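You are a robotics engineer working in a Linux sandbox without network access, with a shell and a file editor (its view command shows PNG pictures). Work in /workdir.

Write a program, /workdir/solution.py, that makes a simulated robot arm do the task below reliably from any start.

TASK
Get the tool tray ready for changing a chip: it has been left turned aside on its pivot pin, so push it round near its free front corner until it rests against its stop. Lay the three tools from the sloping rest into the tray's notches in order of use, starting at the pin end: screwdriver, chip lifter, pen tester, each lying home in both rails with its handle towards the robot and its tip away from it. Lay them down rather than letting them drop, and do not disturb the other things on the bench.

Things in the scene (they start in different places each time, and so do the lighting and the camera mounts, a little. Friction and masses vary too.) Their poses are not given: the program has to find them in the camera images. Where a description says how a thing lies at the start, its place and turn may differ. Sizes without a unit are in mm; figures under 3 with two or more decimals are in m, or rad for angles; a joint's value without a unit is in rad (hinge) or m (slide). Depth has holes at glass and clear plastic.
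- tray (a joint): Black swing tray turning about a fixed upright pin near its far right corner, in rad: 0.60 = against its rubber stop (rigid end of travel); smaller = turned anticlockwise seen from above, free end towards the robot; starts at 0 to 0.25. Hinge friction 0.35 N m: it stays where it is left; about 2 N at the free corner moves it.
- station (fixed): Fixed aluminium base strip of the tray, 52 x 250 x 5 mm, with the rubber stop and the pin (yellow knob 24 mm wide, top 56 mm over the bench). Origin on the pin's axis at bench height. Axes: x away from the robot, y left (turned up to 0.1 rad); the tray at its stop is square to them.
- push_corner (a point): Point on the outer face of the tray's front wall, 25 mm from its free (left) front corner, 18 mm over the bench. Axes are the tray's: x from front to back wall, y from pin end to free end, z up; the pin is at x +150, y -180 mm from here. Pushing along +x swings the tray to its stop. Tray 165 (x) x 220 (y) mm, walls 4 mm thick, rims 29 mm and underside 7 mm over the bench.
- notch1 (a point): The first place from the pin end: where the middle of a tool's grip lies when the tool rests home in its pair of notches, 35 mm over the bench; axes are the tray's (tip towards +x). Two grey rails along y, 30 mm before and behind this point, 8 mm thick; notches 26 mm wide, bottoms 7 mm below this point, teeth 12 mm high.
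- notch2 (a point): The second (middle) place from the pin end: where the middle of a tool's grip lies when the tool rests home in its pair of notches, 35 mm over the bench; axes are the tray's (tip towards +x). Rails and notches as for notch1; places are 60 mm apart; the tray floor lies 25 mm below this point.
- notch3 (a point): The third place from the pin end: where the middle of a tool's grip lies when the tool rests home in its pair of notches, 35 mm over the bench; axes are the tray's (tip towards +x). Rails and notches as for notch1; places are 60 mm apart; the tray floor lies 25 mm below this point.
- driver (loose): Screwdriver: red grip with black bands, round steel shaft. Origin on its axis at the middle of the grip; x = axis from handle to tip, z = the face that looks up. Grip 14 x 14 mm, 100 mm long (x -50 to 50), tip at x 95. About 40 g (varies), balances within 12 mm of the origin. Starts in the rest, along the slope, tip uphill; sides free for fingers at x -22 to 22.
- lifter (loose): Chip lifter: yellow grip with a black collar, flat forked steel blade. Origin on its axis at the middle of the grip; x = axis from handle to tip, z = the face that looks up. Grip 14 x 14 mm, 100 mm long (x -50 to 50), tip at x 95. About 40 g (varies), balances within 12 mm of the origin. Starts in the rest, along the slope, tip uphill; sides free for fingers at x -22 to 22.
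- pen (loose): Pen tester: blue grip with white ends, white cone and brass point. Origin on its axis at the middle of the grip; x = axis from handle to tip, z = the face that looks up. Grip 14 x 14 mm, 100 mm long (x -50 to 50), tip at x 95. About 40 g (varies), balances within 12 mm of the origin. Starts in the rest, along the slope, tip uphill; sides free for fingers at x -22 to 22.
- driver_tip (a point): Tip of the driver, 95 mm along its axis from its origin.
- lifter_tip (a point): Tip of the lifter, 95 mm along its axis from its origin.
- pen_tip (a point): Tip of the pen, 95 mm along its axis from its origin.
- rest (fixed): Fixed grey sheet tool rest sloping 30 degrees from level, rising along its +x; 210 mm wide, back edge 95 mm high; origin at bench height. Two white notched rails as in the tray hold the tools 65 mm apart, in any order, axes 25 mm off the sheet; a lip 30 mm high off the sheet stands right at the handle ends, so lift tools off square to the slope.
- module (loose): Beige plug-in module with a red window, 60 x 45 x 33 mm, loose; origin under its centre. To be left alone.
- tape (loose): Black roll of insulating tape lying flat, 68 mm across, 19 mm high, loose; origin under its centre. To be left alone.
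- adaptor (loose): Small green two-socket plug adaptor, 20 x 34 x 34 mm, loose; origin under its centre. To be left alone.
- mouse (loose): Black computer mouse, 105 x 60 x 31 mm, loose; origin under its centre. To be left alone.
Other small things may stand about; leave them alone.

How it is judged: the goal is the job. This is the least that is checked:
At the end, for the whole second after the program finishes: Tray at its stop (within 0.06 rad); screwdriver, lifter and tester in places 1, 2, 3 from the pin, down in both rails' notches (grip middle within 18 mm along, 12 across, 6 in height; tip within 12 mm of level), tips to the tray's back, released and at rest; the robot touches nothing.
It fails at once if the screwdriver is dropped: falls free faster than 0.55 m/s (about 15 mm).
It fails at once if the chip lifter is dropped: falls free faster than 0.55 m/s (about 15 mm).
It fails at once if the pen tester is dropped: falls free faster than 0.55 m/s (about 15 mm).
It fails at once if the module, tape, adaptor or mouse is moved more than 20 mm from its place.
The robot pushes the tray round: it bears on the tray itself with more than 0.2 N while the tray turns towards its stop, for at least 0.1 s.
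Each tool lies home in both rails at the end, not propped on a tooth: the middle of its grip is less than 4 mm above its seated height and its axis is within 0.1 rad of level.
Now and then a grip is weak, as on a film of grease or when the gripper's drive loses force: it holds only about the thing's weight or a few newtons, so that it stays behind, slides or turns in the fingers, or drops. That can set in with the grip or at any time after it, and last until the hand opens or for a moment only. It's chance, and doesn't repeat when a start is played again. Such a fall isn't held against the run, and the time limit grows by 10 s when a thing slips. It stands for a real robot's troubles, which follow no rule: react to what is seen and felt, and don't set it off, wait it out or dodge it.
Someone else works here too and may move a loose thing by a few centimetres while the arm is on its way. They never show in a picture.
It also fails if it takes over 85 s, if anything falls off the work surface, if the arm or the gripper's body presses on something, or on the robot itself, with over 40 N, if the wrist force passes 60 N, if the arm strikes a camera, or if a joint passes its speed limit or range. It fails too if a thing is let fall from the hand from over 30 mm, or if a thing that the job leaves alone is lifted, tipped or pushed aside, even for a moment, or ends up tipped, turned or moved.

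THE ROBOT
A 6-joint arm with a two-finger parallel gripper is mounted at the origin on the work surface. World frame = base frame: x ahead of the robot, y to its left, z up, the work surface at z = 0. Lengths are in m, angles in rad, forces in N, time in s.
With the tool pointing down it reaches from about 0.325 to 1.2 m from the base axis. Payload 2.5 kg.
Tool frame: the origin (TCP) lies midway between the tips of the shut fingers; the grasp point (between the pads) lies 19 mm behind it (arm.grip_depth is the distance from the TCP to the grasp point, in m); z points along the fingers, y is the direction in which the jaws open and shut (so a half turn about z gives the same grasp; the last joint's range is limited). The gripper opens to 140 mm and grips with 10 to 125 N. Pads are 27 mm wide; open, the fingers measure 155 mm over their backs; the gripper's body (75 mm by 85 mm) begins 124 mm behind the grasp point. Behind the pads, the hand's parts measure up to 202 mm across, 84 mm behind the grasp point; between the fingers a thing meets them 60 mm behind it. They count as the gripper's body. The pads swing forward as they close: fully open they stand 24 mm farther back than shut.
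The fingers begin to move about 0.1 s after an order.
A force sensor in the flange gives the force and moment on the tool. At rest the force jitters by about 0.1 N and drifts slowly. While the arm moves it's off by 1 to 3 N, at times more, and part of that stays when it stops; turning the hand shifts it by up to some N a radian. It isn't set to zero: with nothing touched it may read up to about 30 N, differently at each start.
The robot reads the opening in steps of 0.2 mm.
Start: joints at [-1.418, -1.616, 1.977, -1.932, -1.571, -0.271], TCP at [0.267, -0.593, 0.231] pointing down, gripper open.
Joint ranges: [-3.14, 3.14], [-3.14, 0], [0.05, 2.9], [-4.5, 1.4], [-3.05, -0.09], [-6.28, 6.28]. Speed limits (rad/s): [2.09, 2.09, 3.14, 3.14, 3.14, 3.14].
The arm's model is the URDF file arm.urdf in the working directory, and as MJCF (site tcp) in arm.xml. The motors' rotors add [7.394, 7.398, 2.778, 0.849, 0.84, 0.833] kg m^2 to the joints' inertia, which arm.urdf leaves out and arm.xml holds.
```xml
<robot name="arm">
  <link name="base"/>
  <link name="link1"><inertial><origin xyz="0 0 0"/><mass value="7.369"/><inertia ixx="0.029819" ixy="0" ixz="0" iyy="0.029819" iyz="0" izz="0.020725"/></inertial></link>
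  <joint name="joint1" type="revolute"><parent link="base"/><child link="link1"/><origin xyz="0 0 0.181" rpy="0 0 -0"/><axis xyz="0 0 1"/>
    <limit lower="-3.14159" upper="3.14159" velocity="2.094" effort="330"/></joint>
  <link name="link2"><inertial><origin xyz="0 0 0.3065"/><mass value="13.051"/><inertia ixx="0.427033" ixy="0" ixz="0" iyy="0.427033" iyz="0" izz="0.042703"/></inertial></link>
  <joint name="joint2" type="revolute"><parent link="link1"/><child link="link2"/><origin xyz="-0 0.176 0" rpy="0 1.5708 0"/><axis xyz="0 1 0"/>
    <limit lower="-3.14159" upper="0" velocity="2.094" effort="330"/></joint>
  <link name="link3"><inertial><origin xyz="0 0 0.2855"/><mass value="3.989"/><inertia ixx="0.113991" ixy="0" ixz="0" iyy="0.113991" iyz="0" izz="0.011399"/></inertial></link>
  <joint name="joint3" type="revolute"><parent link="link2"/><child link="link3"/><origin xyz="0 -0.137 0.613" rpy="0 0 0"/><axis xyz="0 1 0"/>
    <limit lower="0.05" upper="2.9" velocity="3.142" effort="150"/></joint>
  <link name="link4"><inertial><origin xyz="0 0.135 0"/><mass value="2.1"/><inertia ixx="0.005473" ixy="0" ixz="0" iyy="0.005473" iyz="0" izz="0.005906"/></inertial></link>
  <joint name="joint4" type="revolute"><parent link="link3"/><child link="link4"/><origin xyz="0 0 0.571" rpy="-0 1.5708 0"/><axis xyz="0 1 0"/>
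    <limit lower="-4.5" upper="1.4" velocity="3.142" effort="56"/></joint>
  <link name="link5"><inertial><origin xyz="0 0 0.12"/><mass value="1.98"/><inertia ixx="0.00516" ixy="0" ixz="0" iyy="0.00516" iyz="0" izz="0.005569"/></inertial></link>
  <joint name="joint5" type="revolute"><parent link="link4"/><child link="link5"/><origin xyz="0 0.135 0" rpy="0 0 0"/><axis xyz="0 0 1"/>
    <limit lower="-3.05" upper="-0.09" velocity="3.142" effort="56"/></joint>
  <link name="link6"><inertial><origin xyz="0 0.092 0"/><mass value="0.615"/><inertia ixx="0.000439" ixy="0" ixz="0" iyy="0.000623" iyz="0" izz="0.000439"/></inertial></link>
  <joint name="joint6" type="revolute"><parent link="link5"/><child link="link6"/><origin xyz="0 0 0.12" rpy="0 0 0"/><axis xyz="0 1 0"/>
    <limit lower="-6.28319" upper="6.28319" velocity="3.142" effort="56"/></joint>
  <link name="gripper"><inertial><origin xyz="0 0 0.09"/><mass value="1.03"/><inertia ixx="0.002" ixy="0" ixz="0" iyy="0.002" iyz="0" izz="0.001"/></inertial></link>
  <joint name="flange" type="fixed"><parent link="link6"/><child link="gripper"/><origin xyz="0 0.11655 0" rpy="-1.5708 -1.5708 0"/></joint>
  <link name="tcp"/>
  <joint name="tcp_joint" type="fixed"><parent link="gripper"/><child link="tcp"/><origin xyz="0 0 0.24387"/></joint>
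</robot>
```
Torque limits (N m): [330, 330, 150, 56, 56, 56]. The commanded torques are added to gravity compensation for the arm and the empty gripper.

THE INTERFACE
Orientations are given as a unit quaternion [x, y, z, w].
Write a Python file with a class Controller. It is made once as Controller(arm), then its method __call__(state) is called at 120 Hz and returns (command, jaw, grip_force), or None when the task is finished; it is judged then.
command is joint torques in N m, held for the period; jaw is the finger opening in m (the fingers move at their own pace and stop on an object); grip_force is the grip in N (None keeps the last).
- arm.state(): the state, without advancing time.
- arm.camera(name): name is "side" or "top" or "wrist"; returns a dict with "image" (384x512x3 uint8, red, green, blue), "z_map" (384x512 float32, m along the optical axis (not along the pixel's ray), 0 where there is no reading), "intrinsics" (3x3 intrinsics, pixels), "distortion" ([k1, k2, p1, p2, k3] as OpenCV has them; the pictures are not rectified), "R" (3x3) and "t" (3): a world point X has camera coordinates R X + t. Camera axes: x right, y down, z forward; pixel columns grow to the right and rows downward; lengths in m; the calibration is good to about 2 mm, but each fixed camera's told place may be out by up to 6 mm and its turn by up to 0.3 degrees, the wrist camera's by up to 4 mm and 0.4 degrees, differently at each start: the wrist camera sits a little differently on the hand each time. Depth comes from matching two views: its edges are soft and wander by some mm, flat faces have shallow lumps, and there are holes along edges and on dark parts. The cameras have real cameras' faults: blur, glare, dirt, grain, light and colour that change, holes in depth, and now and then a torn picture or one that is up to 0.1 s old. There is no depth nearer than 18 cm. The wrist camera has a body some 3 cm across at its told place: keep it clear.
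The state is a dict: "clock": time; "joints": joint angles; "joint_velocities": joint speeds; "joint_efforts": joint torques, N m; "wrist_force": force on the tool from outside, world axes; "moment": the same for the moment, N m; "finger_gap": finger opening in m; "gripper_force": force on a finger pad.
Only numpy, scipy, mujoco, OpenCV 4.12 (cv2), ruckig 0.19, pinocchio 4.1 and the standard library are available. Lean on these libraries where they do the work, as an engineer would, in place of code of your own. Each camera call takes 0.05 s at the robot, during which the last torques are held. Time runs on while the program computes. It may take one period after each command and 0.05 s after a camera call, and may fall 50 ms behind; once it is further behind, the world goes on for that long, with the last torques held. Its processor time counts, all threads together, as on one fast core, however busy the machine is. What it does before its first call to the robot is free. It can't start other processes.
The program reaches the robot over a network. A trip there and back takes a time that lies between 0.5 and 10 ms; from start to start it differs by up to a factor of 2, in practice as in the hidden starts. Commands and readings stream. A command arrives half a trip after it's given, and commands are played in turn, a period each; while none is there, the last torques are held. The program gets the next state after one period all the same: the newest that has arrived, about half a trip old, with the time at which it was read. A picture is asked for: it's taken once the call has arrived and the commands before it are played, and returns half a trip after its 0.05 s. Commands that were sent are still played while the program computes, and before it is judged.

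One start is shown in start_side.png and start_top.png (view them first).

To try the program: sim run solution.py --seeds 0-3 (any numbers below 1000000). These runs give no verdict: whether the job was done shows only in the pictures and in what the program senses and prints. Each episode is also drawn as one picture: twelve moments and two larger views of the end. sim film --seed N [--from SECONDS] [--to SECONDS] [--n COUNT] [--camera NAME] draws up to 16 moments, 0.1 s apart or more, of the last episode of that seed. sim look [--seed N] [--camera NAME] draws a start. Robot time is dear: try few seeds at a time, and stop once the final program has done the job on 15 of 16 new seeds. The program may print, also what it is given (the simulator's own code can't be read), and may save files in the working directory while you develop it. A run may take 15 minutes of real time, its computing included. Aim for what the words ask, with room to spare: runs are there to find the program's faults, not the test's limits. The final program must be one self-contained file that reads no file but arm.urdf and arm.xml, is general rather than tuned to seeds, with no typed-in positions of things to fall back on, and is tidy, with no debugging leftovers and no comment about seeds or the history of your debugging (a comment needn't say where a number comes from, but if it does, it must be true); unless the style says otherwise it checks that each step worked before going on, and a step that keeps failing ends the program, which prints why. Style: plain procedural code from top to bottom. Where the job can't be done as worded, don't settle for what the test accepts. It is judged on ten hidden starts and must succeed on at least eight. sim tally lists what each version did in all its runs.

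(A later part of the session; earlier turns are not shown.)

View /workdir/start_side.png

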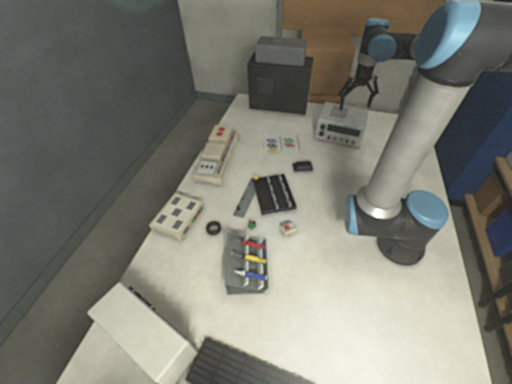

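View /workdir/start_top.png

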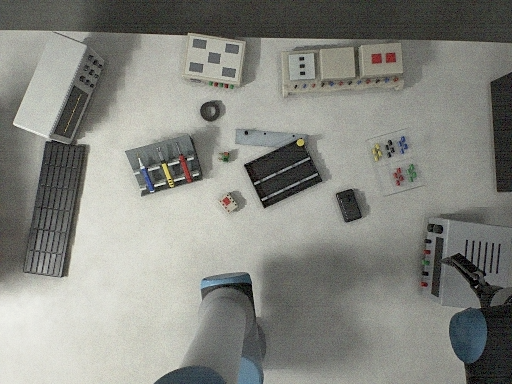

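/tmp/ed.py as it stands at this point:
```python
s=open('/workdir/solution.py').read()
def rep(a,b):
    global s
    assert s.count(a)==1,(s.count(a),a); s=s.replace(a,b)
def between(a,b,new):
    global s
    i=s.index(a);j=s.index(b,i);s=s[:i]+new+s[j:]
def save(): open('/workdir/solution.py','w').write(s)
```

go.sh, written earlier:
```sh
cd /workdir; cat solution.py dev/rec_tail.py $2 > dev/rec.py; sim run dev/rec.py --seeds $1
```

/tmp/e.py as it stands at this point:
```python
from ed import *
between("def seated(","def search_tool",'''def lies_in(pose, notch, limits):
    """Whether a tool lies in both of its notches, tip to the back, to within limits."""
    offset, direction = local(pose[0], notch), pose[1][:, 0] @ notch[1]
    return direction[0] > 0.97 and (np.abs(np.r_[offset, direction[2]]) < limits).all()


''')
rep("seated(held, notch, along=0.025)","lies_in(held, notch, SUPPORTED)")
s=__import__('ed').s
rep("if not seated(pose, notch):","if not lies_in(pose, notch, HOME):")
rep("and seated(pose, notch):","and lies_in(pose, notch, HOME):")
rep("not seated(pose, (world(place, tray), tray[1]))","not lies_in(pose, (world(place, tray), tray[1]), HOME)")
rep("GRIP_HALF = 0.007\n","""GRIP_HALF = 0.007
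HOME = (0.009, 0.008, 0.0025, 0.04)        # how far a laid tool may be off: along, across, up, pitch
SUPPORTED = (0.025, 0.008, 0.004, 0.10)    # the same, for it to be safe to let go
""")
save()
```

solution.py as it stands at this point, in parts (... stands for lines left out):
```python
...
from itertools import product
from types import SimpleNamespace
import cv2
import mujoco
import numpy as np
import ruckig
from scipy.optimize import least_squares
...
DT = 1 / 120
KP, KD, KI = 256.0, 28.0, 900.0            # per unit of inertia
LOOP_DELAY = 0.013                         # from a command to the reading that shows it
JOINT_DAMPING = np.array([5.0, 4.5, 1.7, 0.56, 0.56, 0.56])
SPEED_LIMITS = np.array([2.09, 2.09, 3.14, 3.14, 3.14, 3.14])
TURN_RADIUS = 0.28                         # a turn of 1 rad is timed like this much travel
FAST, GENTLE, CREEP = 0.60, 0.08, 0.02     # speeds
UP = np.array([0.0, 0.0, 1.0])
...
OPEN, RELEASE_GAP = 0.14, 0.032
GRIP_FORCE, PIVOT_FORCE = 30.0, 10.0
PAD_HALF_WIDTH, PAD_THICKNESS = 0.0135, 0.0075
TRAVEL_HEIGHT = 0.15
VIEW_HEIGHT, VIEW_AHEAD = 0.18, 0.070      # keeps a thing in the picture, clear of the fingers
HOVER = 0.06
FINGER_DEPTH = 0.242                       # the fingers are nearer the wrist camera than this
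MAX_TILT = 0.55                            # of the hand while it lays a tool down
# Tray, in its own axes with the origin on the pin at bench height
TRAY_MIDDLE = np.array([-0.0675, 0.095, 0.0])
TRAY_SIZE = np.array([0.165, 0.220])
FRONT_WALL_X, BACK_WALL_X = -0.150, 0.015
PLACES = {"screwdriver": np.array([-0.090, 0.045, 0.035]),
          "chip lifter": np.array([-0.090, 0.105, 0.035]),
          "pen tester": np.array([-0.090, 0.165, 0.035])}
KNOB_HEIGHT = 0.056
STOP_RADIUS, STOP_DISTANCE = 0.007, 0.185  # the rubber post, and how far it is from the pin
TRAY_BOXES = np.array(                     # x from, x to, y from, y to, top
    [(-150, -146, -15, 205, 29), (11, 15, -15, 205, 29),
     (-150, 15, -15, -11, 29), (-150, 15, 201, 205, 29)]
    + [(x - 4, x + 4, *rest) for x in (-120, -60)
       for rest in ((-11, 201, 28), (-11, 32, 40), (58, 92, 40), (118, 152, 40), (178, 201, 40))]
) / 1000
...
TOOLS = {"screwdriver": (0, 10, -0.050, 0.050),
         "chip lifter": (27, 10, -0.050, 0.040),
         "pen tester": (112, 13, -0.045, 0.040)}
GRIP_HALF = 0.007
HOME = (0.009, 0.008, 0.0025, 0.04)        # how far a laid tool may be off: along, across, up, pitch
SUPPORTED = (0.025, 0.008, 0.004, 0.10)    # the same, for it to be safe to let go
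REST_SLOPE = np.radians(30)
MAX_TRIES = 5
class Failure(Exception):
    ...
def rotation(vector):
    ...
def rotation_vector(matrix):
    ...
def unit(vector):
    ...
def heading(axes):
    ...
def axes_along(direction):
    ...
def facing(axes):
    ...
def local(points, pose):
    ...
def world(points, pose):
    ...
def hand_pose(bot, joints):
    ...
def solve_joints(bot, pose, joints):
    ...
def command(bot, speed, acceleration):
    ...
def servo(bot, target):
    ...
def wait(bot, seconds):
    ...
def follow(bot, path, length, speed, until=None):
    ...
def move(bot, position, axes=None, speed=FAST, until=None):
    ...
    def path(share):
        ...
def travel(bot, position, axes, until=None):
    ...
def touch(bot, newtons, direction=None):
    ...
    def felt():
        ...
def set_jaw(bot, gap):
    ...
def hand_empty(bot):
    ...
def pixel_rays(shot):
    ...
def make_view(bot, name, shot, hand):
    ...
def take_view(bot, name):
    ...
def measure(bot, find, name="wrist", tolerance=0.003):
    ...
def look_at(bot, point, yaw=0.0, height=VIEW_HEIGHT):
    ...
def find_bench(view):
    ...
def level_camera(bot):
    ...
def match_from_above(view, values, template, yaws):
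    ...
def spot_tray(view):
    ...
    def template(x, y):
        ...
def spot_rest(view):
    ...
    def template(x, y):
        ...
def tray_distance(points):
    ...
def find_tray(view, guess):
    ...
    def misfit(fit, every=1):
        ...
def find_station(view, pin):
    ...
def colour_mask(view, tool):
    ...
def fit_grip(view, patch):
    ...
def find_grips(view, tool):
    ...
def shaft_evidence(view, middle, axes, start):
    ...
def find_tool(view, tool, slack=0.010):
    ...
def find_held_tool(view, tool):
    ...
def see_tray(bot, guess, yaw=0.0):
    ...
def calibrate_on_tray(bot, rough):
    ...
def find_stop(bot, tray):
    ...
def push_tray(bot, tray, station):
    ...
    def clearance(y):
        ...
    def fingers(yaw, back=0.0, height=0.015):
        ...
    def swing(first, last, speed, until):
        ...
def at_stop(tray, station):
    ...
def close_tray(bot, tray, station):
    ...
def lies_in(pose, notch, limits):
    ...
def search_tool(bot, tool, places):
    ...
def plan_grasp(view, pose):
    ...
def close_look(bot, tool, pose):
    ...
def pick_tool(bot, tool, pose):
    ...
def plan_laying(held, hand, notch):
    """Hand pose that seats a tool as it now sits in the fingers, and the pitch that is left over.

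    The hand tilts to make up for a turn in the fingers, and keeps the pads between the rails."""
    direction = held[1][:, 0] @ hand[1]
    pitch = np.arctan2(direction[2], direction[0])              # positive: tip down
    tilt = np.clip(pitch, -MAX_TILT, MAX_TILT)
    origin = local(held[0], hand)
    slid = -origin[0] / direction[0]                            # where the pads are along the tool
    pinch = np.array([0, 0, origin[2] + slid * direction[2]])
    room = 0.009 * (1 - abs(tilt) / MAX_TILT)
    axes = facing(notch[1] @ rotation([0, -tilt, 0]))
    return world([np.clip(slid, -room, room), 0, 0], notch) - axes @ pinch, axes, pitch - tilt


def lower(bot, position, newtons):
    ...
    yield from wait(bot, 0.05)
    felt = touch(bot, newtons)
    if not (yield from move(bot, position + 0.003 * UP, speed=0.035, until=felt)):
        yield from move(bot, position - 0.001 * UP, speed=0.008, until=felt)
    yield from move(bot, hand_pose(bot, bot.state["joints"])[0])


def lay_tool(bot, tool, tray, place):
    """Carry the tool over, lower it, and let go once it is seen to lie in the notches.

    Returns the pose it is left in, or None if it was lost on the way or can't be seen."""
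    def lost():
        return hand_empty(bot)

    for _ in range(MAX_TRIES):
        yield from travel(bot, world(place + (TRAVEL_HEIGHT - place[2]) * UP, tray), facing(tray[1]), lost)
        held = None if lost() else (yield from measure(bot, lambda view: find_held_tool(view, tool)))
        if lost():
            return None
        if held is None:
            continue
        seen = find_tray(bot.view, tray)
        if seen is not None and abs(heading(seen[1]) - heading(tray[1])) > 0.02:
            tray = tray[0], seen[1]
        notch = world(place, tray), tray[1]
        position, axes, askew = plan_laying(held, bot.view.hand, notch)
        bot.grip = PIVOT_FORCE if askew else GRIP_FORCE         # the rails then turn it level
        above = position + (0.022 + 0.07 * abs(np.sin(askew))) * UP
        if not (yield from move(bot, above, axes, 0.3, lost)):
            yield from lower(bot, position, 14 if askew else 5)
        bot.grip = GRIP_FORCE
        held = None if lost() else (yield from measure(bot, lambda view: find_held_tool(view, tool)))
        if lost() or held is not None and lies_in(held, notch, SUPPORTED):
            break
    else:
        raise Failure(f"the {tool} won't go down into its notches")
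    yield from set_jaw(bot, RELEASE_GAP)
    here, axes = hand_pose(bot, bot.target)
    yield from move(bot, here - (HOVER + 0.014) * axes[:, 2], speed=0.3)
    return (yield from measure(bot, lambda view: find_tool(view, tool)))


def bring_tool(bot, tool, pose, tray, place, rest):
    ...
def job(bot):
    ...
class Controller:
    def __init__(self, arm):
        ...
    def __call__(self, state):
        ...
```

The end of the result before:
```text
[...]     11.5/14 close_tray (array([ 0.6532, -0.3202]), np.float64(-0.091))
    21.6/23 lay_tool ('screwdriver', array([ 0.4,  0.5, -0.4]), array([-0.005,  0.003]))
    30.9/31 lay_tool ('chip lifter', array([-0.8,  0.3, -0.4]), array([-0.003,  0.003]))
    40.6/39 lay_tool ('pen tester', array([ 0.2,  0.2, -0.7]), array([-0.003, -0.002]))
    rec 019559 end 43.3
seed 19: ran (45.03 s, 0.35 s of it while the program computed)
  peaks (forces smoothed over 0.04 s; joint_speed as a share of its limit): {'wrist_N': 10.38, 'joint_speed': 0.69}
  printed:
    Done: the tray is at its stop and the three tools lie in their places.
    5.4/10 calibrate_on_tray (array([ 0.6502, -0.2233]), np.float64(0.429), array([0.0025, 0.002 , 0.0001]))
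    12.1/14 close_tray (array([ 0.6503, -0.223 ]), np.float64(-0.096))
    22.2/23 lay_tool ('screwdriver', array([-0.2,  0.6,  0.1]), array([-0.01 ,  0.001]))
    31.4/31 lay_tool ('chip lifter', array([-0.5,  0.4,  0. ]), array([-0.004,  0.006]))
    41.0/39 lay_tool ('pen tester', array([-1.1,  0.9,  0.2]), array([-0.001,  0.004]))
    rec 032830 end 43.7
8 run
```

```bash
cd /workdir; cat > /tmp/e.py <<'E'
from ed import *
rep("    tilt = np.clip(pitch, -MAX_TILT, MAX_TILT)\n","    tilt = np.clip(pitch, -MAX_TILT, MAX_TILT) if pitch < HANGING else 0.0\n")
rep("- axes @ pinch, axes, pitch - tilt","- axes @ pinch, axes, pitch - tilt, TIP - slid")
rep('''and the pitch that is left over.

    The hand tilts to make up for a turn in the fingers, and keeps the pads between the rails."""''','''with the pads between the rails.

    The hand tilts to make up for a turn in the fingers. Also returns the pitch that is left over
    and the distance from the pads to the tip."""''')
rep("GRIP_HALF = 0.007\n","GRIP_HALF, TIP = 0.007, 0.095\nHANGING = 0.9                              # pitch in the fingers that tilting the hand can't make up for\n")
rep("position, axes, askew = plan","position, axes, askew, reach = plan")
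between("        above = position + (0.022","        bot.grip = GRIP_FORCE\n        held",'''        if askew >= HANGING:
            cut_short = yield from tip_over(bot, position, axes, askew, reach)
        else:
            above = position + (0.022 + 0.07 * abs(np.sin(askew))) * UP
            cut_short = yield from move(bot, above, axes, 0.3, lost)
        if not cut_short:
            yield from lower(bot, position, 14 if askew else 5)
''')
rep("def lay_tool(",'''def tip_over(bot, position, axes, pitch, reach):
    """Stand a hanging tool's tip on the tray's floor and swing the grip down about it. True if cut short."""
    last_pitch = 0.45                                           # here the rear rail takes over

    def path(share):
        angle = pitch + share * (last_pitch - pitch)
        rise = reach * np.sin(angle) - FLOOR_DEPTH
        return position + reach * (np.cos(last_pitch) - np.cos(angle)) * axes[:, 0] + rise * UP, axes

    yield from move(bot, path(0)[0] + 0.03 * UP, axes, 0.3)
    yield from move(bot, path(0)[0], speed=0.03, until=touch(bot, 4))
    lift = hand_pose(bot, bot.target)[0] - path(0)[0]
    return (yield from follow(bot, lambda share: (path(share)[0] + lift * (1 - share), axes),
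                              reach * (pitch - last_pitch), 0.05, touch(bot, 20)))


def lay_tool(''')
rep("KNOB_HEIGHT = 0.056\n","FLOOR_DEPTH = 0.025                        # below the places\nKNOB_HEIGHT = 0.056\n")
save()
E
python3 /tmp/e.py
cat > dev/fault_hang.py <<'E'

# development only: put the tool on the bench, grip it near the handle end, ease the fingers
_bt, _pg2, _n = bring_tool, plan_grasp, {'off': False}
def plan_grasp(view, pose):
    return (np.array([-0.022, 0, -0.005]), 0.04) if _n['off'] else _pg2(view, pose)
def bring_tool(bot, tool, pose, tray, place, rest):
    if tool != 'pen tester' and not _n.get(tool):
        _n[tool] = 1
        yield from pick_tool(bot, tool, pose)
        spot = world([-0.27, 0.10, 0.007], tray), tray[1]
        yield from travel(bot, spot[0] + 0.02 * UP, facing(tray[1]))
        yield from lower(bot, spot[0] - 0.005 * UP, 8); yield from set_jaw(bot, .04)
        _n['off'] = True; r = yield from pick_tool(bot, tool, spot); _n['off'] = False
        yield from move(bot, spot[0] + 0.15 * UP)
        bot.jaw = 0.0139
        for _ in range(6):
            yield from wait(bot, 0.05); h = find_held_tool((yield from take_view(bot, 'wrist')), tool)
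            EV.append('ease %s' % (h and (local(h[0], bot.view.hand), h[1][:, 0]),))
        yield from set_jaw(bot, 0)
        pose = yield from lay_tool(bot, tool, tray, place)
    yield from _bt(bot, tool, pose, tray, place, rest)
E
sed -i "s/return (np.array(\[-0.022, 0, -0.005\]), 0.04) if _n\['off'\] else _pg2(view, pose)/return (np.array([-0.022, 0, -0.005]), 0.04) if _n['off'] else (np.array([0, 0, -0.005]), 0.04) if pose[0][2] > .055 else _pg2(view, pose)/" dev/fault_hang.py
sh dev/go.sh 12 dev/fault_hang.py
```

```text
seed 12: ran (80.54 s, 0.11 s of it while the program computed)
  peaks (forces smoothed over 0.04 s; joint_speed as a share of its limit): {'wrist_N': 14.33, 'joint_speed': 0.69}
  printed:
    Done: the tray is at its stop and the three tools lie in their places.
    5.2/10 calibrate_on_tray (array([ 0.6598, -0.2609]), np.float64(0.45), array([-0.0004,  0.0006,  0.0024]))
    5.6/12 find_stop -0.068
    11.9/14 close_tray (array([ 0.6601, -0.2614]), np.float64(-0.068))
    ease (array([ 0.0226, -0.0001, -0.0052]), array([ 0.9969, -0.0788, -0.004 ]))
    ease (array([ 0.0225, -0.    , -0.0052]), array([ 0.9971, -0.0762, -0.0066]))
    ease (array([ 0.0226, -0.0001, -0.0052]), array([ 0.9969, -0.0787, -0.0059]))
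    ease (array([ 0.0226,  0.0001, -0.0052]), array([ 0.9973, -0.0731, -0.004 ]))
    ease (array([ 0.0224, -0.0001, -0.0052]), array([ 0.997 , -0.0772, -0.0072]))
    ease (array([ 0.0226,  0.0001, -0.0052]), array([ 0.9971, -0.0759, -0.0029]))
       held [ 0.023  -0.0001 -0.0018] [ 0.994  -0.0056  0.1095]
    27.7/27 follow ('cut', array([ 0.5666, -0.2099,  0.0313]), 0.011765999999999999)
    29.3/31 lay_tool ('screwdriver', array([15.8, -0.3, -0. ]), array([0.001, 0.002]))
       grasp [-0.01   0.    -0.014] 0.04
       held [ 0.0109  0.     -0.0144] [ 0.9999 -0.0046  0.0147]
    37.1/39 lay_tool ('screwdriver', array([ 2. , -0.3, -0.1]), array([-0.   ,  0.003]))
    ease (array([ 0.0227,  0.    , -0.0055]), array([ 0.9969, -0.0765, -0.0181]))
    ease (array([ 0.0226, -0.0001, -0.0048]), array([ 0.9961, -0.08  , -0.0383]))
    ease (array([ 0.0235, -0.0001, -0.0007]), array([ 0.9797, -0.0859, -0.1809]))
    ease (array([0.0219, 0.0001, 0.0109]), array([ 0.8462, -0.0585, -0.5296]))
    ease (array([0.0123, 0.0002, 0.0288]), array([ 0.5088, -0.0228, -0.8606]))
    ease (array([0.01  , 0.    , 0.0277]), array([ 0.4737, -0.0245, -0.8803]))
       held [0.0098 0.0004 0.0276] [ 0.4665 -0.0072  0.8845]
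       held [0.0198 0.0005 0.0025] [ 0.9615 -0.0087  0.2747]
    58.1/55 follow ('cut', array([ 0.5738, -0.1503,  0.0334]), 0.011765999999999999)
    59.6/59 lay_tool ('chip lifter', array([16.3, -0.6,  0.1]), array([-0.   ,  0.002]))
       grasp [-0.01   0.    -0.014] 0.04
       held [ 0.0104  0.0001 -0.0145] [ 0.9996 -0.0064  0.0267]
    67.5/67 lay_tool ('chip lifter', array([ 2.4, -0.4, -0. ]), array([0.   , 0.002]))
       held [ 0.0001 -0.     -0.0055] [ 0.9999 -0.0059  0.0095]
    74.9/71 follow ('cut', array([ 0.5814, -0.0906,  0.0298]), 0.012242999999999999)
    76.5/75 lay_tool ('pen tester', array([-0.2, -0.2, -0.2]), array([ 0.003, -0.002]))
    rec 030050 end 79.2
seed 12 drawn, picture: /workdir/pics/film_26_12.png
1 run
```

```bash
cd /workdir; cat > /tmp/e.py <<'E'
from ed import *
rep('''        if held is None:
            continue
''','''        if held is None:                                        # felt but not seen: it hangs end-on to the camera
            held = world([0, 0, -GRIP_HALF], bot.view.hand), tray[1] @ rotation([0, 1.45, 0])
''')
save()
E
python3 /tmp/e.py; cat solution.py; awk 'length>120' solution.py
```

```text
"""Swing the tool tray to its stop, then lay the three tools into its notches.

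The job is one generator, job(), at the end of the file; each `yield` is one
control period. A pose is a pair (position, rotation matrix). Units: m, rad, N, s.
"""
from itertools import product
from types import SimpleNamespace

import cv2
import mujoco
import numpy as np
import ruckig
from scipy.optimize import least_squares

# Arm control
DT = 1 / 120
KP, KD, KI = 256.0, 28.0, 900.0            # per unit of inertia
LOOP_DELAY = 0.013                         # from a command to the reading that shows it
JOINT_DAMPING = np.array([5.0, 4.5, 1.7, 0.56, 0.56, 0.56])
SPEED_LIMITS = np.array([2.09, 2.09, 3.14, 3.14, 3.14, 3.14])
TURN_RADIUS = 0.28                         # a turn of 1 rad is timed like this much travel
FAST, GENTLE, CREEP = 0.60, 0.08, 0.02     # speeds
UP = np.array([0.0, 0.0, 1.0])

# Hand
OPEN, RELEASE_GAP = 0.14, 0.032
GRIP_FORCE, PIVOT_FORCE = 30.0, 10.0
PAD_HALF_WIDTH, PAD_THICKNESS = 0.0135, 0.0075
TRAVEL_HEIGHT = 0.15
VIEW_HEIGHT, VIEW_AHEAD = 0.18, 0.070      # keeps a thing in the picture, clear of the fingers
HOVER = 0.06
FINGER_DEPTH = 0.242                       # the fingers are nearer the wrist camera than this
MAX_TILT = 0.55                            # of the hand while it lays a tool down

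# Tray, in its own axes with the origin on the pin at bench height
TRAY_MIDDLE = np.array([-0.0675, 0.095, 0.0])
TRAY_SIZE = np.array([0.165, 0.220])
FRONT_WALL_X, BACK_WALL_X = -0.150, 0.015
PLACES = {"screwdriver": np.array([-0.090, 0.045, 0.035]),
          "chip lifter": np.array([-0.090, 0.105, 0.035]),
          "pen tester": np.array([-0.090, 0.165, 0.035])}
FLOOR_DEPTH = 0.025                        # below the places
KNOB_HEIGHT = 0.056
STOP_RADIUS, STOP_DISTANCE = 0.007, 0.185  # the rubber post, and how far it is from the pin
TRAY_BOXES = np.array(                     # x from, x to, y from, y to, top
    [(-150, -146, -15, 205, 29), (11, 15, -15, 205, 29),
     (-150, 15, -15, -11, 29), (-150, 15, 201, 205, 29)]
    + [(x - 4, x + 4, *rest) for x in (-120, -60)
       for rest in ((-11, 201, 28), (-11, 32, 40), (58, 92, 40), (118, 152, 40), (178, 201, 40))]
) / 1000

# Tools in order of use: OpenCV hue with its tolerance, and the coloured span along the axis
TOOLS = {"screwdriver": (0, 10, -0.050, 0.050),
         "chip lifter": (27, 10, -0.050, 0.040),
         "pen tester": (112, 13, -0.045, 0.040)}
GRIP_HALF, TIP = 0.007, 0.095
HANGING = 0.9                              # pitch in the fingers that tilting the hand can't make up for
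HOME = (0.009, 0.008, 0.0025, 0.04)        # how far a laid tool may be off: along, across, up, pitch
SUPPORTED = (0.025, 0.008, 0.004, 0.10)    # the same, for it to be safe to let go
REST_SLOPE = np.radians(30)
MAX_TRIES = 5


class Failure(Exception):
    """A step that can't be completed; the message says why."""


# ---------------------------------------------------------------- geometry

def rotation(vector):
    return cv2.Rodrigues(np.asarray(vector, float))[0]


def rotation_vector(matrix):
    return cv2.Rodrigues(matrix)[0].ravel()


def unit(vector):
    return vector / np.linalg.norm(vector)


def heading(axes):
    return np.arctan2(axes[1, 0], axes[0, 0])


def axes_along(direction):
    """Axes with x along the direction, y level and z upwards."""
    side = unit(np.cross(UP, direction))
    return np.column_stack([direction, side, np.cross(direction, side)])


def facing(axes):
    """The hand's axes when it points down onto the given ones, camera on their +x side."""
    return axes * [1, -1, -1]


def local(points, pose):
    return (points - pose[0]) @ pose[1]


def world(points, pose):
    return pose[0] + np.asarray(points) @ pose[1].T


# ---------------------------------------------------------------- motion

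def hand_pose(bot, joints):
    bot.data.qpos[:] = joints
    mujoco.mj_kinematics(bot.model, bot.data)
    return bot.data.site_xpos[0].copy(), bot.data.site_xmat[0].reshape(3, 3).copy()


def solve_joints(bot, pose, joints):
    jacobian = np.zeros((6, 6))
    for _ in range(6):
        position, axes = hand_pose(bot, joints)
        error = np.r_[pose[0] - position, rotation_vector(pose[1] @ axes.T)]
        if np.abs(error[:3]).max() < 1e-8 and np.abs(error[3:]).max() < 1e-5:
            break
        mujoco.mj_comPos(bot.model, bot.data)
        mujoco.mj_jacSite(bot.model, bot.data, jacobian[:3], jacobian[3:], 0)
        joints = joints + np.linalg.solve(jacobian, error)
    return joints


def command(bot, speed, acceleration):
    """Torques from inverse dynamics, gravity left out, with the hand's orders."""
    bot.data.qpos[:] = bot.state["joints"]
    bot.data.qvel[:] = speed
    bot.data.qacc[:] = acceleration + KI * bot.integral
    mujoco.mj_inverse(bot.model, bot.data)
    return bot.data.qfrc_inverse + JOINT_DAMPING * speed, bot.jaw, bot.grip


def servo(bot, target):
    """One period of following a stream of joint targets."""
    speed = (target - bot.target) / DT
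    acceleration = (speed - bot.speed) / DT
    bot.target, bot.speed = target, speed
    error = target - speed * (LOOP_DELAY + DT / 2) - bot.state["joints"]
    bot.integral = np.clip(bot.integral + error * DT, -0.002, 0.002)
    feedback = KP * error + KD * (speed - acceleration * LOOP_DELAY - bot.state["joint_velocities"])
    return command(bot, speed, acceleration + feedback)


def wait(bot, seconds):
    for _ in range(round(seconds / DT)):
        yield servo(bot, bot.target)


def follow(bot, path, length, speed, until=None):
    """Run along path(0..1). Brakes and returns True as soon as until() holds."""
    length = max(length, 1e-4)
    planner, now, step = ruckig.Ruckig(1, DT), ruckig.InputParameter(1), ruckig.OutputParameter(1)
    now.current_position, now.target_position = [0.0], [length]
    now.max_velocity, now.max_acceleration, now.max_jerk = [speed], [2.0], [18.0]
    stopped, result = False, ruckig.Result.Working
    while result == ruckig.Result.Working:
        if not stopped and until and until():
            stopped = True
            now.control_interface = ruckig.ControlInterface.Velocity
            now.max_jerk = [40.0]
        result = planner.update(now, step)
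        step.pass_to_input(now)
        yield servo(bot, solve_joints(bot, path(step.new_position[0] / length), bot.target))
    return stopped


def move(bot, position, axes=None, speed=FAST, until=None):
    """Straight move of the TCP, slowed where the joints' speed limits ask for it."""
    start, start_axes = hand_pose(bot, bot.target)
    axes = start_axes if axes is None else axes
    swing = (heading(axes) - heading(start_axes) + np.pi) % (2 * np.pi) - np.pi
    if abs(swing) > 1 and abs(bot.target[5] - swing) > 4.5:     # keep the last joint unwound
        swing -= 2 * np.pi * np.sign(swing)
    tilt = rotation_vector(rotation(-swing * UP) @ axes @ start_axes.T)
    length = max(np.linalg.norm(position - start), TURN_RADIUS * np.hypot(swing, np.linalg.norm(tilt)), 1e-4)

    def path(share):
        return (start + share * (position - start),
                rotation(share * swing * UP) @ rotation(share * tilt) @ start_axes)

    joints, samples = bot.target, 2 + int(length / 0.06)
    for index in range(samples):
        before, joints = joints, solve_joints(bot, path((index + 1) / samples), joints)
        if not (np.abs(joints - bot.model.jnt_range.mean(axis=1)) < np.ptp(bot.model.jnt_range, axis=1) / 2 - 0.03).all():
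            raise Failure(f"the point {position.round(3)} is out of reach")
        speed = min(speed, 0.7 * length / samples / max((np.abs(joints - before) / SPEED_LIMITS).max(), 1e-9))
    return (yield from follow(bot, path, length, speed, until))


def travel(bot, position, axes, until=None):
    """Go to a pose by way of a height that clears the work area. Returns True if cut short."""
    here, here_axes = hand_pose(bot, bot.target)
    low = TRAVEL_HEIGHT - 0.02
    if np.linalg.norm((position - here)[:2]) > 0.03 or axes[:, 0] @ here_axes[:, 0] < 0.9:
        if here[2] < low and (yield from move(bot, np.r_[here[:2], TRAVEL_HEIGHT], until=until)):
            return True
        if position[2] < low and (yield from move(bot, np.r_[position[:2], TRAVEL_HEIGHT], axes, until=until)):
            return True
    if position[2] < low:
        return (yield from move(bot, position, axes, 0.15, touch(bot, 10)))
    return (yield from move(bot, position, axes, until=until))


def touch(bot, newtons, direction=None):
    """A test that holds once the wrist force has changed by so much (along a direction, if given)."""
    before = bot.force

    def felt():
        change = bot.force - before
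        return (np.linalg.norm(change) if direction is None else change @ direction) > newtons

    return felt


def set_jaw(bot, gap):
    """Order the fingers and wait until they are there or have come to rest on something."""
    bot.jaw, gaps = gap, []
    while abs(bot.state["finger_gap"] - gap) > 0.001 and len(gaps) < 3 / DT:
        gaps.append(bot.state["finger_gap"])
        if len(gaps) > 0.3 / DT and np.ptp(gaps[-15:]) < 0.0003:
            return
        yield servo(bot, bot.target)


def hand_empty(bot):
    return bot.state["finger_gap"] < 0.009


# ---------------------------------------------------------------- pictures

def pixel_rays(shot):
    rows, columns = shot["z_map"].shape
    pixels = np.dstack(np.meshgrid(np.arange(columns), np.arange(rows))).astype(np.float32)
    rays = cv2.undistortPoints(pixels.reshape(-1, 1, 2), shot["intrinsics"], shot["distortion"])
    return np.dstack([rays.reshape(rows, columns, 2), np.ones((rows, columns), np.float32)])


def make_view(bot, name, shot, hand):
    """A picture with a world point for each pixel; `scene` leaves out holes and the fingers."""
    if name not in bot.rays:
        bot.rays[name] = pixel_rays(shot)
    axes, eye = shot["R"].T, -shot["R"].T @ shot["t"]
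    if name == "wrist":
        axes = rotation(hand[1] @ bot.camera_turn) @ axes
        eye = eye + hand[1] @ bot.camera_shift
    rays = cv2.transform(bot.rays[name], axes)
    points = rays * shot["z_map"][..., None] + eye.astype(np.float32)
    valid = shot["z_map"] > 0
    fingers = cv2.dilate(np.uint8(valid & (shot["z_map"] < FINGER_DEPTH)), np.ones((7, 7), np.uint8))
    scene = valid & (fingers == 0)
    return SimpleNamespace(image=shot["image"], rays=rays, points=points, valid=valid, scene=scene,
                           eye=eye, hand=hand)


def take_view(bot, name):
    yield from wait(bot, 0.06)
    hand = hand_pose(bot, bot.state["joints"])
    yield command(bot, np.zeros(6), np.zeros(6))     # free of feedback noise, as it will be held
    bot.view = make_view(bot, name, bot.arm.camera(name), hand)
    return bot.view


def measure(bot, find, name="wrist", tolerance=0.003):
    """The pose that find(view) gives, once two pictures agree on it; None if they never do."""
    yield from wait(bot, 0.15)
    seen, misses = [], 0
    while len(seen) < 4 and misses < 2 + len(seen):
        pose = find((yield from take_view(bot, name)))
        if pose is None:
            misses += 1
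            continue
        for other in seen:
            turn = rotation_vector(other[1] @ pose[1].T)
            if np.linalg.norm(other[0] - pose[0]) < tolerance and np.linalg.norm(turn) < 20 * tolerance:
                return (pose[0] + other[0]) / 2, rotation(turn / 2) @ pose[1]
        seen.append(pose)
    return None


def look_at(bot, point, yaw=0.0, height=VIEW_HEIGHT):
    """Bring the wrist camera over a point on the bench."""
    axes = rotation(yaw * UP)
    position = np.r_[point[:2], height] - VIEW_AHEAD * axes[:, 0]
    position[:2] *= max(1.0, 0.36 / np.hypot(*position[:2]))
    yield from travel(bot, position, facing(axes))


def find_bench(view):
    """Pose of the bench under the camera, as the view has it."""
    points = view.points[::3, ::3][view.scene[::3, ::3]].astype(float)
    points = points[np.abs(points[:, 2]) < 0.012]
    if len(points) < 2000:
        return None
    design = np.c_[points[:, :2] - view.eye[:2], np.ones(len(points))]
    on_bench = np.abs(points[:, 2] - np.median(points[:, 2])) < 0.002
    for _ in range(4):
        plane = np.linalg.lstsq(design[on_bench], points[on_bench, 2], rcond=None)[0]
        on_bench = np.abs(points[:, 2] - design @ plane) < 0.0015
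    return np.r_[view.eye[:2], plane[2]], rotation([plane[1], -plane[0], 0])


def level_camera(bot):
    """Correct the wrist camera's tilt and height so that the bench comes out level at z = 0."""
    bench = yield from measure(bot, find_bench, tolerance=0.001)
    if bench is None:
        raise Failure("can't make out the bench")
    bot.camera_turn = -rotation_vector(bench[1]) @ bot.view.hand[1]
    bot.camera_shift = -bench[0][2] * UP @ bot.view.hand[1]
    bot.levelled = True


# ---------------------------------------------------------------- finding things

def match_from_above(view, values, template, yaws):
    """Best place and heading, within reach, for template(x, y) in a plan of per-pixel values."""
    cell, corner, shape = 0.008, np.array([0.15, -0.8]), (115, 200)
    index = np.rint((view.points[view.valid][:, :2] - corner) / cell).astype(int)
    inside = ((index >= 0) & (index < shape)).all(axis=1)
    flat = np.ravel_multi_index(index[inside].T, shape)
    sums = np.bincount(flat, values[view.valid][inside], np.prod(shape)).reshape(shape)
    counts = np.bincount(flat, None, np.prod(shape)).reshape(shape).astype(float)
    plan = np.float32(cv2.blur(sums, (3, 3)) / np.maximum(cv2.blur(counts, (3, 3)), 1e-3))
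    half = 21
    x, y = np.mgrid[-half:half + 1, -half:half + 1] * cell
    best = []
    for yaw in yaws:
        cos, sin = np.cos(yaw), np.sin(yaw)
        expected, weight = template(cos * x + sin * y, cos * y - sin * x)
        misfit = cv2.matchTemplate(plan, np.float32(expected), cv2.TM_SQDIFF, mask=np.float32(weight))
        least, _, (column, row), _ = cv2.minMaxLoc(misfit)
        best.append((least / weight.sum(), yaw, row, column))
    _, yaw, row, column = min(best)
    return np.r_[corner + (np.array([row, column]) + half) * cell, 0.0], rotation(yaw * UP)


def spot_tray(view):
    """Rough pose of the tray's middle: a dark rectangle of its size on the light bench."""
    grey = cv2.cvtColor(view.image, cv2.COLOR_RGB2GRAY).astype(np.float32)
    bench = np.float32(view.valid & (np.abs(view.points[..., 2]) < 0.012))
    light = cv2.blur(grey * bench, (121, 121)) / np.maximum(cv2.blur(bench, (121, 121)), 1e-3)
    dark = np.clip(2.5 - 3.3 * grey / np.maximum(light, 1), 0, 1) * (view.points[..., 2] < 0.06)

    def template(x, y):
        outside = np.maximum(np.abs(x) - TRAY_SIZE[0] / 2, np.abs(y) - TRAY_SIZE[1] / 2)
        return outside < 0, outside < 0.025

    return match_from_above(view, dark, template, np.arange(-0.15, 0.8, 0.075))


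def spot_rest(view):
    """Rough pose of the rest's middle: a ramp of its size standing free on the bench."""
< truncated lines 354-517 >
            return tray
    raise Failure("can't make out the tray")


def calibrate_on_tray(bot, rough):
    """See the tray with the hand turned two ways: the disagreement is the camera's offset."""
    guess = (world(-TRAY_MIDDLE, rough), rough[1])
    middles, hands = [], []
    for yaw in (-np.pi / 2, 0.0):
        guess = yield from see_tray(bot, guess, yaw)
        middles.append(world(TRAY_MIDDLE, guess))
        hands.append(bot.view.hand[1])
    shift = np.r_[np.linalg.solve((hands[0] - hands[1])[:2, :2], (middles[1] - middles[0])[:2]), 0]
    if np.linalg.norm(shift) > 0.010:
        raise Failure("two views of the tray disagree by more than the camera's mount can explain")
    bot.camera_shift = bot.camera_shift + shift
    return guess[0] + hands[1] @ shift * [1, 1, 0], guess[1]


def find_stop(bot, tray):
    """The tray's pose at its stop. The camera must be over the tray."""
    for height in (VIEW_HEIGHT + 0.04, VIEW_HEIGHT, None):
        station = yield from measure(bot, lambda view: find_station(view, tray[0]), tolerance=0.001)
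        if station is not None:
            return station
        if height:
            yield from look_at(bot, tray[0] + [-0.03, 0.15, 0], 0.0, height)
    raise Failure("can't find the tray's stop")


def push_tray(bot, tray, station):
    """With shut fingers behind the front wall, follow the arc about the pin until the stop is felt.

    Returns the pose that the tray should now have."""
    pin, start_yaw, stop_yaw = tray[0], heading(tray[1]), heading(station[1])
    things = local(bot.view.points[bot.view.scene], tray)
    things = things[(things[:, 2] > 0.008) & (things[:, 0] < FRONT_WALL_X - 0.006)]
    standoff, contact_x = 0.010, FRONT_WALL_X - PAD_HALF_WIDTH

    def clearance(y):
        gaps = np.abs(things[:, :2] - [contact_x - standoff, y]) - [PAD_HALF_WIDTH, PAD_THICKNESS]
        return gaps.max(axis=1).min(initial=1.0)

    contact_y = max((0.180, 0.170, 0.190, 0.155), key=lambda y: min(clearance(y), 0.008) - abs(y - 0.180) / 10)

    def fingers(yaw, back=0.0, height=0.015):
        axes = rotation(yaw * UP)
        return world([contact_x - back, contact_y, height], (pin, axes)), facing(axes)

    def swing(first, last, speed, until):
        return follow(bot, lambda share: fingers(first + share * (last - first)),
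                      abs(last - first) * np.hypot(contact_x, contact_y), speed, until)

    bot.jaw = 0.0
    yield from move(bot, *fingers(start_yaw, standoff, 0.07))
    yield from set_jaw(bot, 0.0)
    blocked = yield from move(bot, *fingers(start_yaw, standoff), GENTLE, touch(bot, 6))
    if not blocked:
        jammed = touch(bot, 15)
        near_yaw = min(start_yaw, stop_yaw + 0.035)
        yield from move(bot, *fingers(start_yaw), 0.03, jammed)
        if not (yield from swing(start_yaw, near_yaw, 0.07, jammed)):
            yield from wait(bot, 0.1)
            yield from swing(near_yaw, stop_yaw - 0.05, CREEP, touch(bot, 7))
    position, axes = hand_pose(bot, bot.target)
    if not blocked:
        position = position - standoff * axes[:, 0]
        yield from move(bot, position, speed=GENTLE)
    yield from move(bot, np.r_[position[:2], TRAVEL_HEIGHT])
    return pin, rotation(heading(axes) * UP)


def at_stop(tray, station):
    return heading(tray[1]) - heading(station[1]) < 0.02


def close_tray(bot, tray, station):
    """Push until a fresh look shows the tray at its stop. The camera must be over the tray."""
    for _ in range(MAX_TRIES):
        tray = yield from push_tray(bot, tray, station)
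        tray = yield from see_tray(bot, tray)
        if at_stop(tray, station):
            return tray
    raise Failure("the tray won't go to its stop")


# ---------------------------------------------------------------- the tools

def lies_in(pose, notch, limits):
    """Whether a tool lies in both of its notches, tip to the back, to within limits."""
    offset, direction = local(pose[0], notch), pose[1][:, 0] @ notch[1]
    return direction[0] > 0.97 and (np.abs(np.r_[offset, direction[2]]) < limits).all()


def search_tool(bot, tool, places):
    """Look over each place, then round about them and from another side, until the tool shows."""
    middle = np.mean(places, axis=0)
    wider = [middle + [x, y, 0] for x, y in ((-0.18, 0), (0.2, 0), (0, -0.35))]
    bot.jaw = OPEN
    for yaw, place in product((0.0, -1.2), places + wider):
        yield from look_at(bot, place, yaw, VIEW_HEIGHT + 0.04)
        yield from set_jaw(bot, OPEN)
        pose = yield from measure(bot, lambda view: find_tool(view, tool, 0.025), tolerance=0.006)
        if pose is not None:
            return pose
    raise Failure(f"can't find the {tool}")


def plan_grasp(view, pose):
    """The grasp nearest the grip's middle that leaves the fingers clear: TCP in the tool's axes, and opening."""
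    points = local(view.points[view.scene], pose)
    points = points[(np.abs(points[:, :2]) < [0.05, 0.045]).all(axis=1) & (points[:, 2] > -0.02)]
    x, y, z = points[np.abs(points[:, 1]) > GRIP_HALF + 0.004].T
    options = []
    for along, across, depth, gap in product((0, -0.005, 0.005, -0.01, 0.01, -0.016, 0.016), (0, -0.004, 0.004),
                                             (0.014, 0.009, 0.004), (0.040, 0.032, 0.025)):
        tcp = np.array([along, across, -depth])
        lowest = world(tcp, pose)[2] - PAD_HALF_WIDTH * abs(pose[1][2, 0])
        slack = gap / 2 - GRIP_HALF - abs(across)
        if slack < 0.003:
            continue
        in_the_way = ((np.abs(x - along) < PAD_HALF_WIDTH + 0.003) & (z > -depth - 0.003)
                      & (np.abs(y - across) < gap / 2 + PAD_THICKNESS + 0.002)).sum()
        cost = in_the_way / 5 + 300 * (abs(along) + abs(across) - depth - slack) + 1e4 * max(0, 0.002 - lowest)
        options.append((cost, tcp, gap))
    return min(options, key=lambda option: option[0])[1:]


def close_look(bot, tool, pose):
    """The tool's pose from just above it, or from farther back if it is hidden there; None if it is gone."""
    bot.jaw, viewpoints = 0.07, [[0, 0, HOVER], [-0.06, 0, HOVER + 0.05]]
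    for _ in range(MAX_TRIES):
        yield from travel(bot, world(viewpoints[0], pose), facing(pose[1]))
        seen = yield from measure(bot, lambda view: find_tool(view, tool))
        if seen is None:
            viewpoints.pop(0)
            if not viewpoints:
                break
        elif np.linalg.norm(seen[0] - pose[0]) < 0.012 and seen[1][:, 0] @ pose[1][:, 0] > 0.98:
            return seen
        else:
            pose = seen
    return None


def pick_tool(bot, tool, pose):
    """Grip the tool and lift it square to how it lies. Returns True if it came along."""
    pose = yield from close_look(bot, tool, pose)
    if pose is None:
        return False
    tcp, gap = plan_grasp(bot.view, pose)
    bot.jaw = gap
    yield from move(bot, world([*tcp[:2], 0.025], pose), facing(pose[1]))
    yield from set_jaw(bot, gap)
    gripped = False
    if not (yield from move(bot, world(tcp, pose), speed=GENTLE, until=touch(bot, 8))):
        yield from set_jaw(bot, 0.0)
        gripped = abs(bot.state["finger_gap"] - 2 * GRIP_HALF) < 0.004
        if not gripped:
            yield from set_jaw(bot, gap)
    yield from move(bot, world(tcp + [0, 0, 0.085], pose), speed=0.25)
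    return gripped and not hand_empty(bot)


def plan_laying(held, hand, notch):
    """Hand pose that seats a tool as it now sits in the fingers, with the pads between the rails.

    The hand tilts to make up for a turn in the fingers. Also returns the pitch that is left over
    and the distance from the pads to the tip."""
    direction = held[1][:, 0] @ hand[1]
    pitch = np.arctan2(direction[2], direction[0])              # positive: tip down
    tilt = np.clip(pitch, -MAX_TILT, MAX_TILT) if pitch < HANGING else 0.0
    origin = local(held[0], hand)
    slid = -origin[0] / direction[0]                            # where the pads are along the tool
    pinch = np.array([0, 0, origin[2] + slid * direction[2]])
    room = 0.009 * (1 - abs(tilt) / MAX_TILT)
    axes = facing(notch[1] @ rotation([0, -tilt, 0]))
    return world([np.clip(slid, -room, room), 0, 0], notch) - axes @ pinch, axes, pitch - tilt, TIP - slid


def lower(bot, position, newtons):
    """Go down to a position, the last bit slowly, and stop pressing if something is met on the way."""
    yield from wait(bot, 0.05)
    felt = touch(bot, newtons)
    if not (yield from move(bot, position + 0.003 * UP, speed=0.035, until=felt)):
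        yield from move(bot, position - 0.001 * UP, speed=0.008, until=felt)
    yield from move(bot, hand_pose(bot, bot.state["joints"])[0])


def tip_over(bot, position, axes, pitch, reach):
    """Stand a hanging tool's tip on the tray's floor and swing the grip down about it. True if cut short."""
    last_pitch = 0.45                                           # here the rear rail takes over

    def path(share):
        angle = pitch + share * (last_pitch - pitch)
        rise = reach * np.sin(angle) - FLOOR_DEPTH
        return position + reach * (np.cos(last_pitch) - np.cos(angle)) * axes[:, 0] + rise * UP, axes

    yield from move(bot, path(0)[0] + 0.03 * UP, axes, 0.3)
    yield from move(bot, path(0)[0], speed=0.03, until=touch(bot, 4))
    lift = hand_pose(bot, bot.target)[0] - path(0)[0]
    return (yield from follow(bot, lambda share: (path(share)[0] + lift * (1 - share), axes),
                              reach * (pitch - last_pitch), 0.05, touch(bot, 20)))


def lay_tool(bot, tool, tray, place):
    """Carry the tool over, lower it, and let go once it is seen to lie in the notches.

    Returns the pose it is left in, or None if it was lost on the way or can't be seen."""
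    def lost():
        return hand_empty(bot)

    for _ in range(MAX_TRIES):
        yield from travel(bot, world(place + (TRAVEL_HEIGHT - place[2]) * UP, tray), facing(tray[1]), lost)
        held = None if lost() else (yield from measure(bot, lambda view: find_held_tool(view, tool)))
        if lost():
            return None
        if held is None:                                        # felt but not seen: it hangs end-on to the camera
            held = world([0, 0, -GRIP_HALF], bot.view.hand), tray[1] @ rotation([0, 1.45, 0])
        seen = find_tray(bot.view, tray)
        if seen is not None and abs(heading(seen[1]) - heading(tray[1])) > 0.02:
            tray = tray[0], seen[1]
        notch = world(place, tray), tray[1]
        position, axes, askew, reach = plan_laying(held, bot.view.hand, notch)
        bot.grip = PIVOT_FORCE if askew else GRIP_FORCE         # the rails then turn it level
        if askew >= HANGING:
            cut_short = yield from tip_over(bot, position, axes, askew, reach)
        else:
            above = position + (0.022 + 0.07 * abs(np.sin(askew))) * UP
            cut_short = yield from move(bot, above, axes, 0.3, lost)
        if not cut_short:
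            yield from lower(bot, position, 14 if askew else 5)
        bot.grip = GRIP_FORCE
        held = None if lost() else (yield from measure(bot, lambda view: find_held_tool(view, tool)))
        if lost() or held is not None and lies_in(held, notch, SUPPORTED):
            break
    else:
        raise Failure(f"the {tool} won't go down into its notches")
    yield from set_jaw(bot, RELEASE_GAP)
    here, axes = hand_pose(bot, bot.target)
    yield from move(bot, here - (HOVER + 0.014) * axes[:, 2], speed=0.3)
    return (yield from measure(bot, lambda view: find_tool(view, tool)))


def bring_tool(bot, tool, pose, tray, place, rest):
    """Get a tool home from wherever it lies; `pose` is where it was last seen, if it was."""
    notch = world(place, tray), tray[1]
    for _ in range(MAX_TRIES):
        if pose is None:
            under_hand = hand_pose(bot, bot.target)[0]
            pose = yield from search_tool(bot, tool, [under_hand, rest[0], world(TRAY_MIDDLE, tray)])
        if not lies_in(pose, notch, HOME):
            picked = yield from pick_tool(bot, tool, pose)
            pose = (yield from lay_tool(bot, tool, tray, place)) if picked else None
        if pose is not None and lies_in(pose, notch, HOME):
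            return
        print(f"The {tool} is not in its place yet; trying again.")
    raise Failure(f"can't get the {tool} into its place")


# ---------------------------------------------------------------- the job

def job(bot):
    rough_tray = yield from measure(bot, spot_tray, "top", 0.02)
    rest = yield from measure(bot, spot_rest, "top", 0.02)
    if rough_tray is None or rest is None:
        raise Failure("can't find the tray and the rest from above")
    yield from move(bot, hand_pose(bot, bot.target)[0] + 0.04 * UP)
    tray = yield from calibrate_on_tray(bot, rough_tray)
    station = yield from find_stop(bot, tray)
    tray = yield from close_tray(bot, tray, station)

    yield from look_at(bot, rest[0])
    yield from wait(bot, 0.15)
    view = yield from take_view(bot, "wrist")
    astray = {tool: find_tool(view, tool, 0.025) for tool in TOOLS}

    for _ in range(3):
        for tool, pose in astray.items():
            yield from bring_tool(bot, tool, pose, tray, PLACES[tool], rest)
        tray = yield from see_tray(bot, tray)
        if not at_stop(tray, station):
            tray = yield from close_tray(bot, tray, station)
        astray = {}
        for tool, place in PLACES.items():
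            pose = yield from measure(bot, lambda view: find_tool(view, tool))
            if pose is None or not lies_in(pose, (world(place, tray), tray[1]), HOME):
                astray[tool] = pose
        if not astray:
            print("Done: the tray is at its stop and the three tools lie in their places.")
            return
    raise Failure("still not in place: " + ", ".join(astray))


class Controller:
    def __init__(self, arm):
        model = mujoco.MjModel.from_xml_path("arm.xml")
        model.opt.gravity[:] = 0
        model.opt.disableflags |= mujoco.mjtDisableBit.mjDSBL_CONSTRAINT
        cv2.setNumThreads(1)
        self.bot = SimpleNamespace(
            arm=arm, model=model, data=mujoco.MjData(model), state=None, force=None,
            target=None, speed=np.zeros(6), integral=np.zeros(6), jaw=OPEN, grip=GRIP_FORCE,
            rays={}, view=None, levelled=False, camera_turn=np.zeros(3), camera_shift=np.zeros(3))
        self.steps = job(self.bot)

    def __call__(self, state):
        bot = self.bot
        if bot.state is None:
            bot.target, bot.force = np.array(state["joints"]), np.array(state["wrist_force"])
        bot.state = state
        bot.force = bot.force + 0.4 * (state["wrist_force"] - bot.force)
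        try:
            return next(self.steps, None)
        except Failure as reason:
            print("Stopped:", reason)
            return None
        if not (np.abs(joints - bot.model.jnt_range.mean(axis=1)) < np.ptp(bot.model.jnt_range, axis=1) / 2 - 0.03).all():
```

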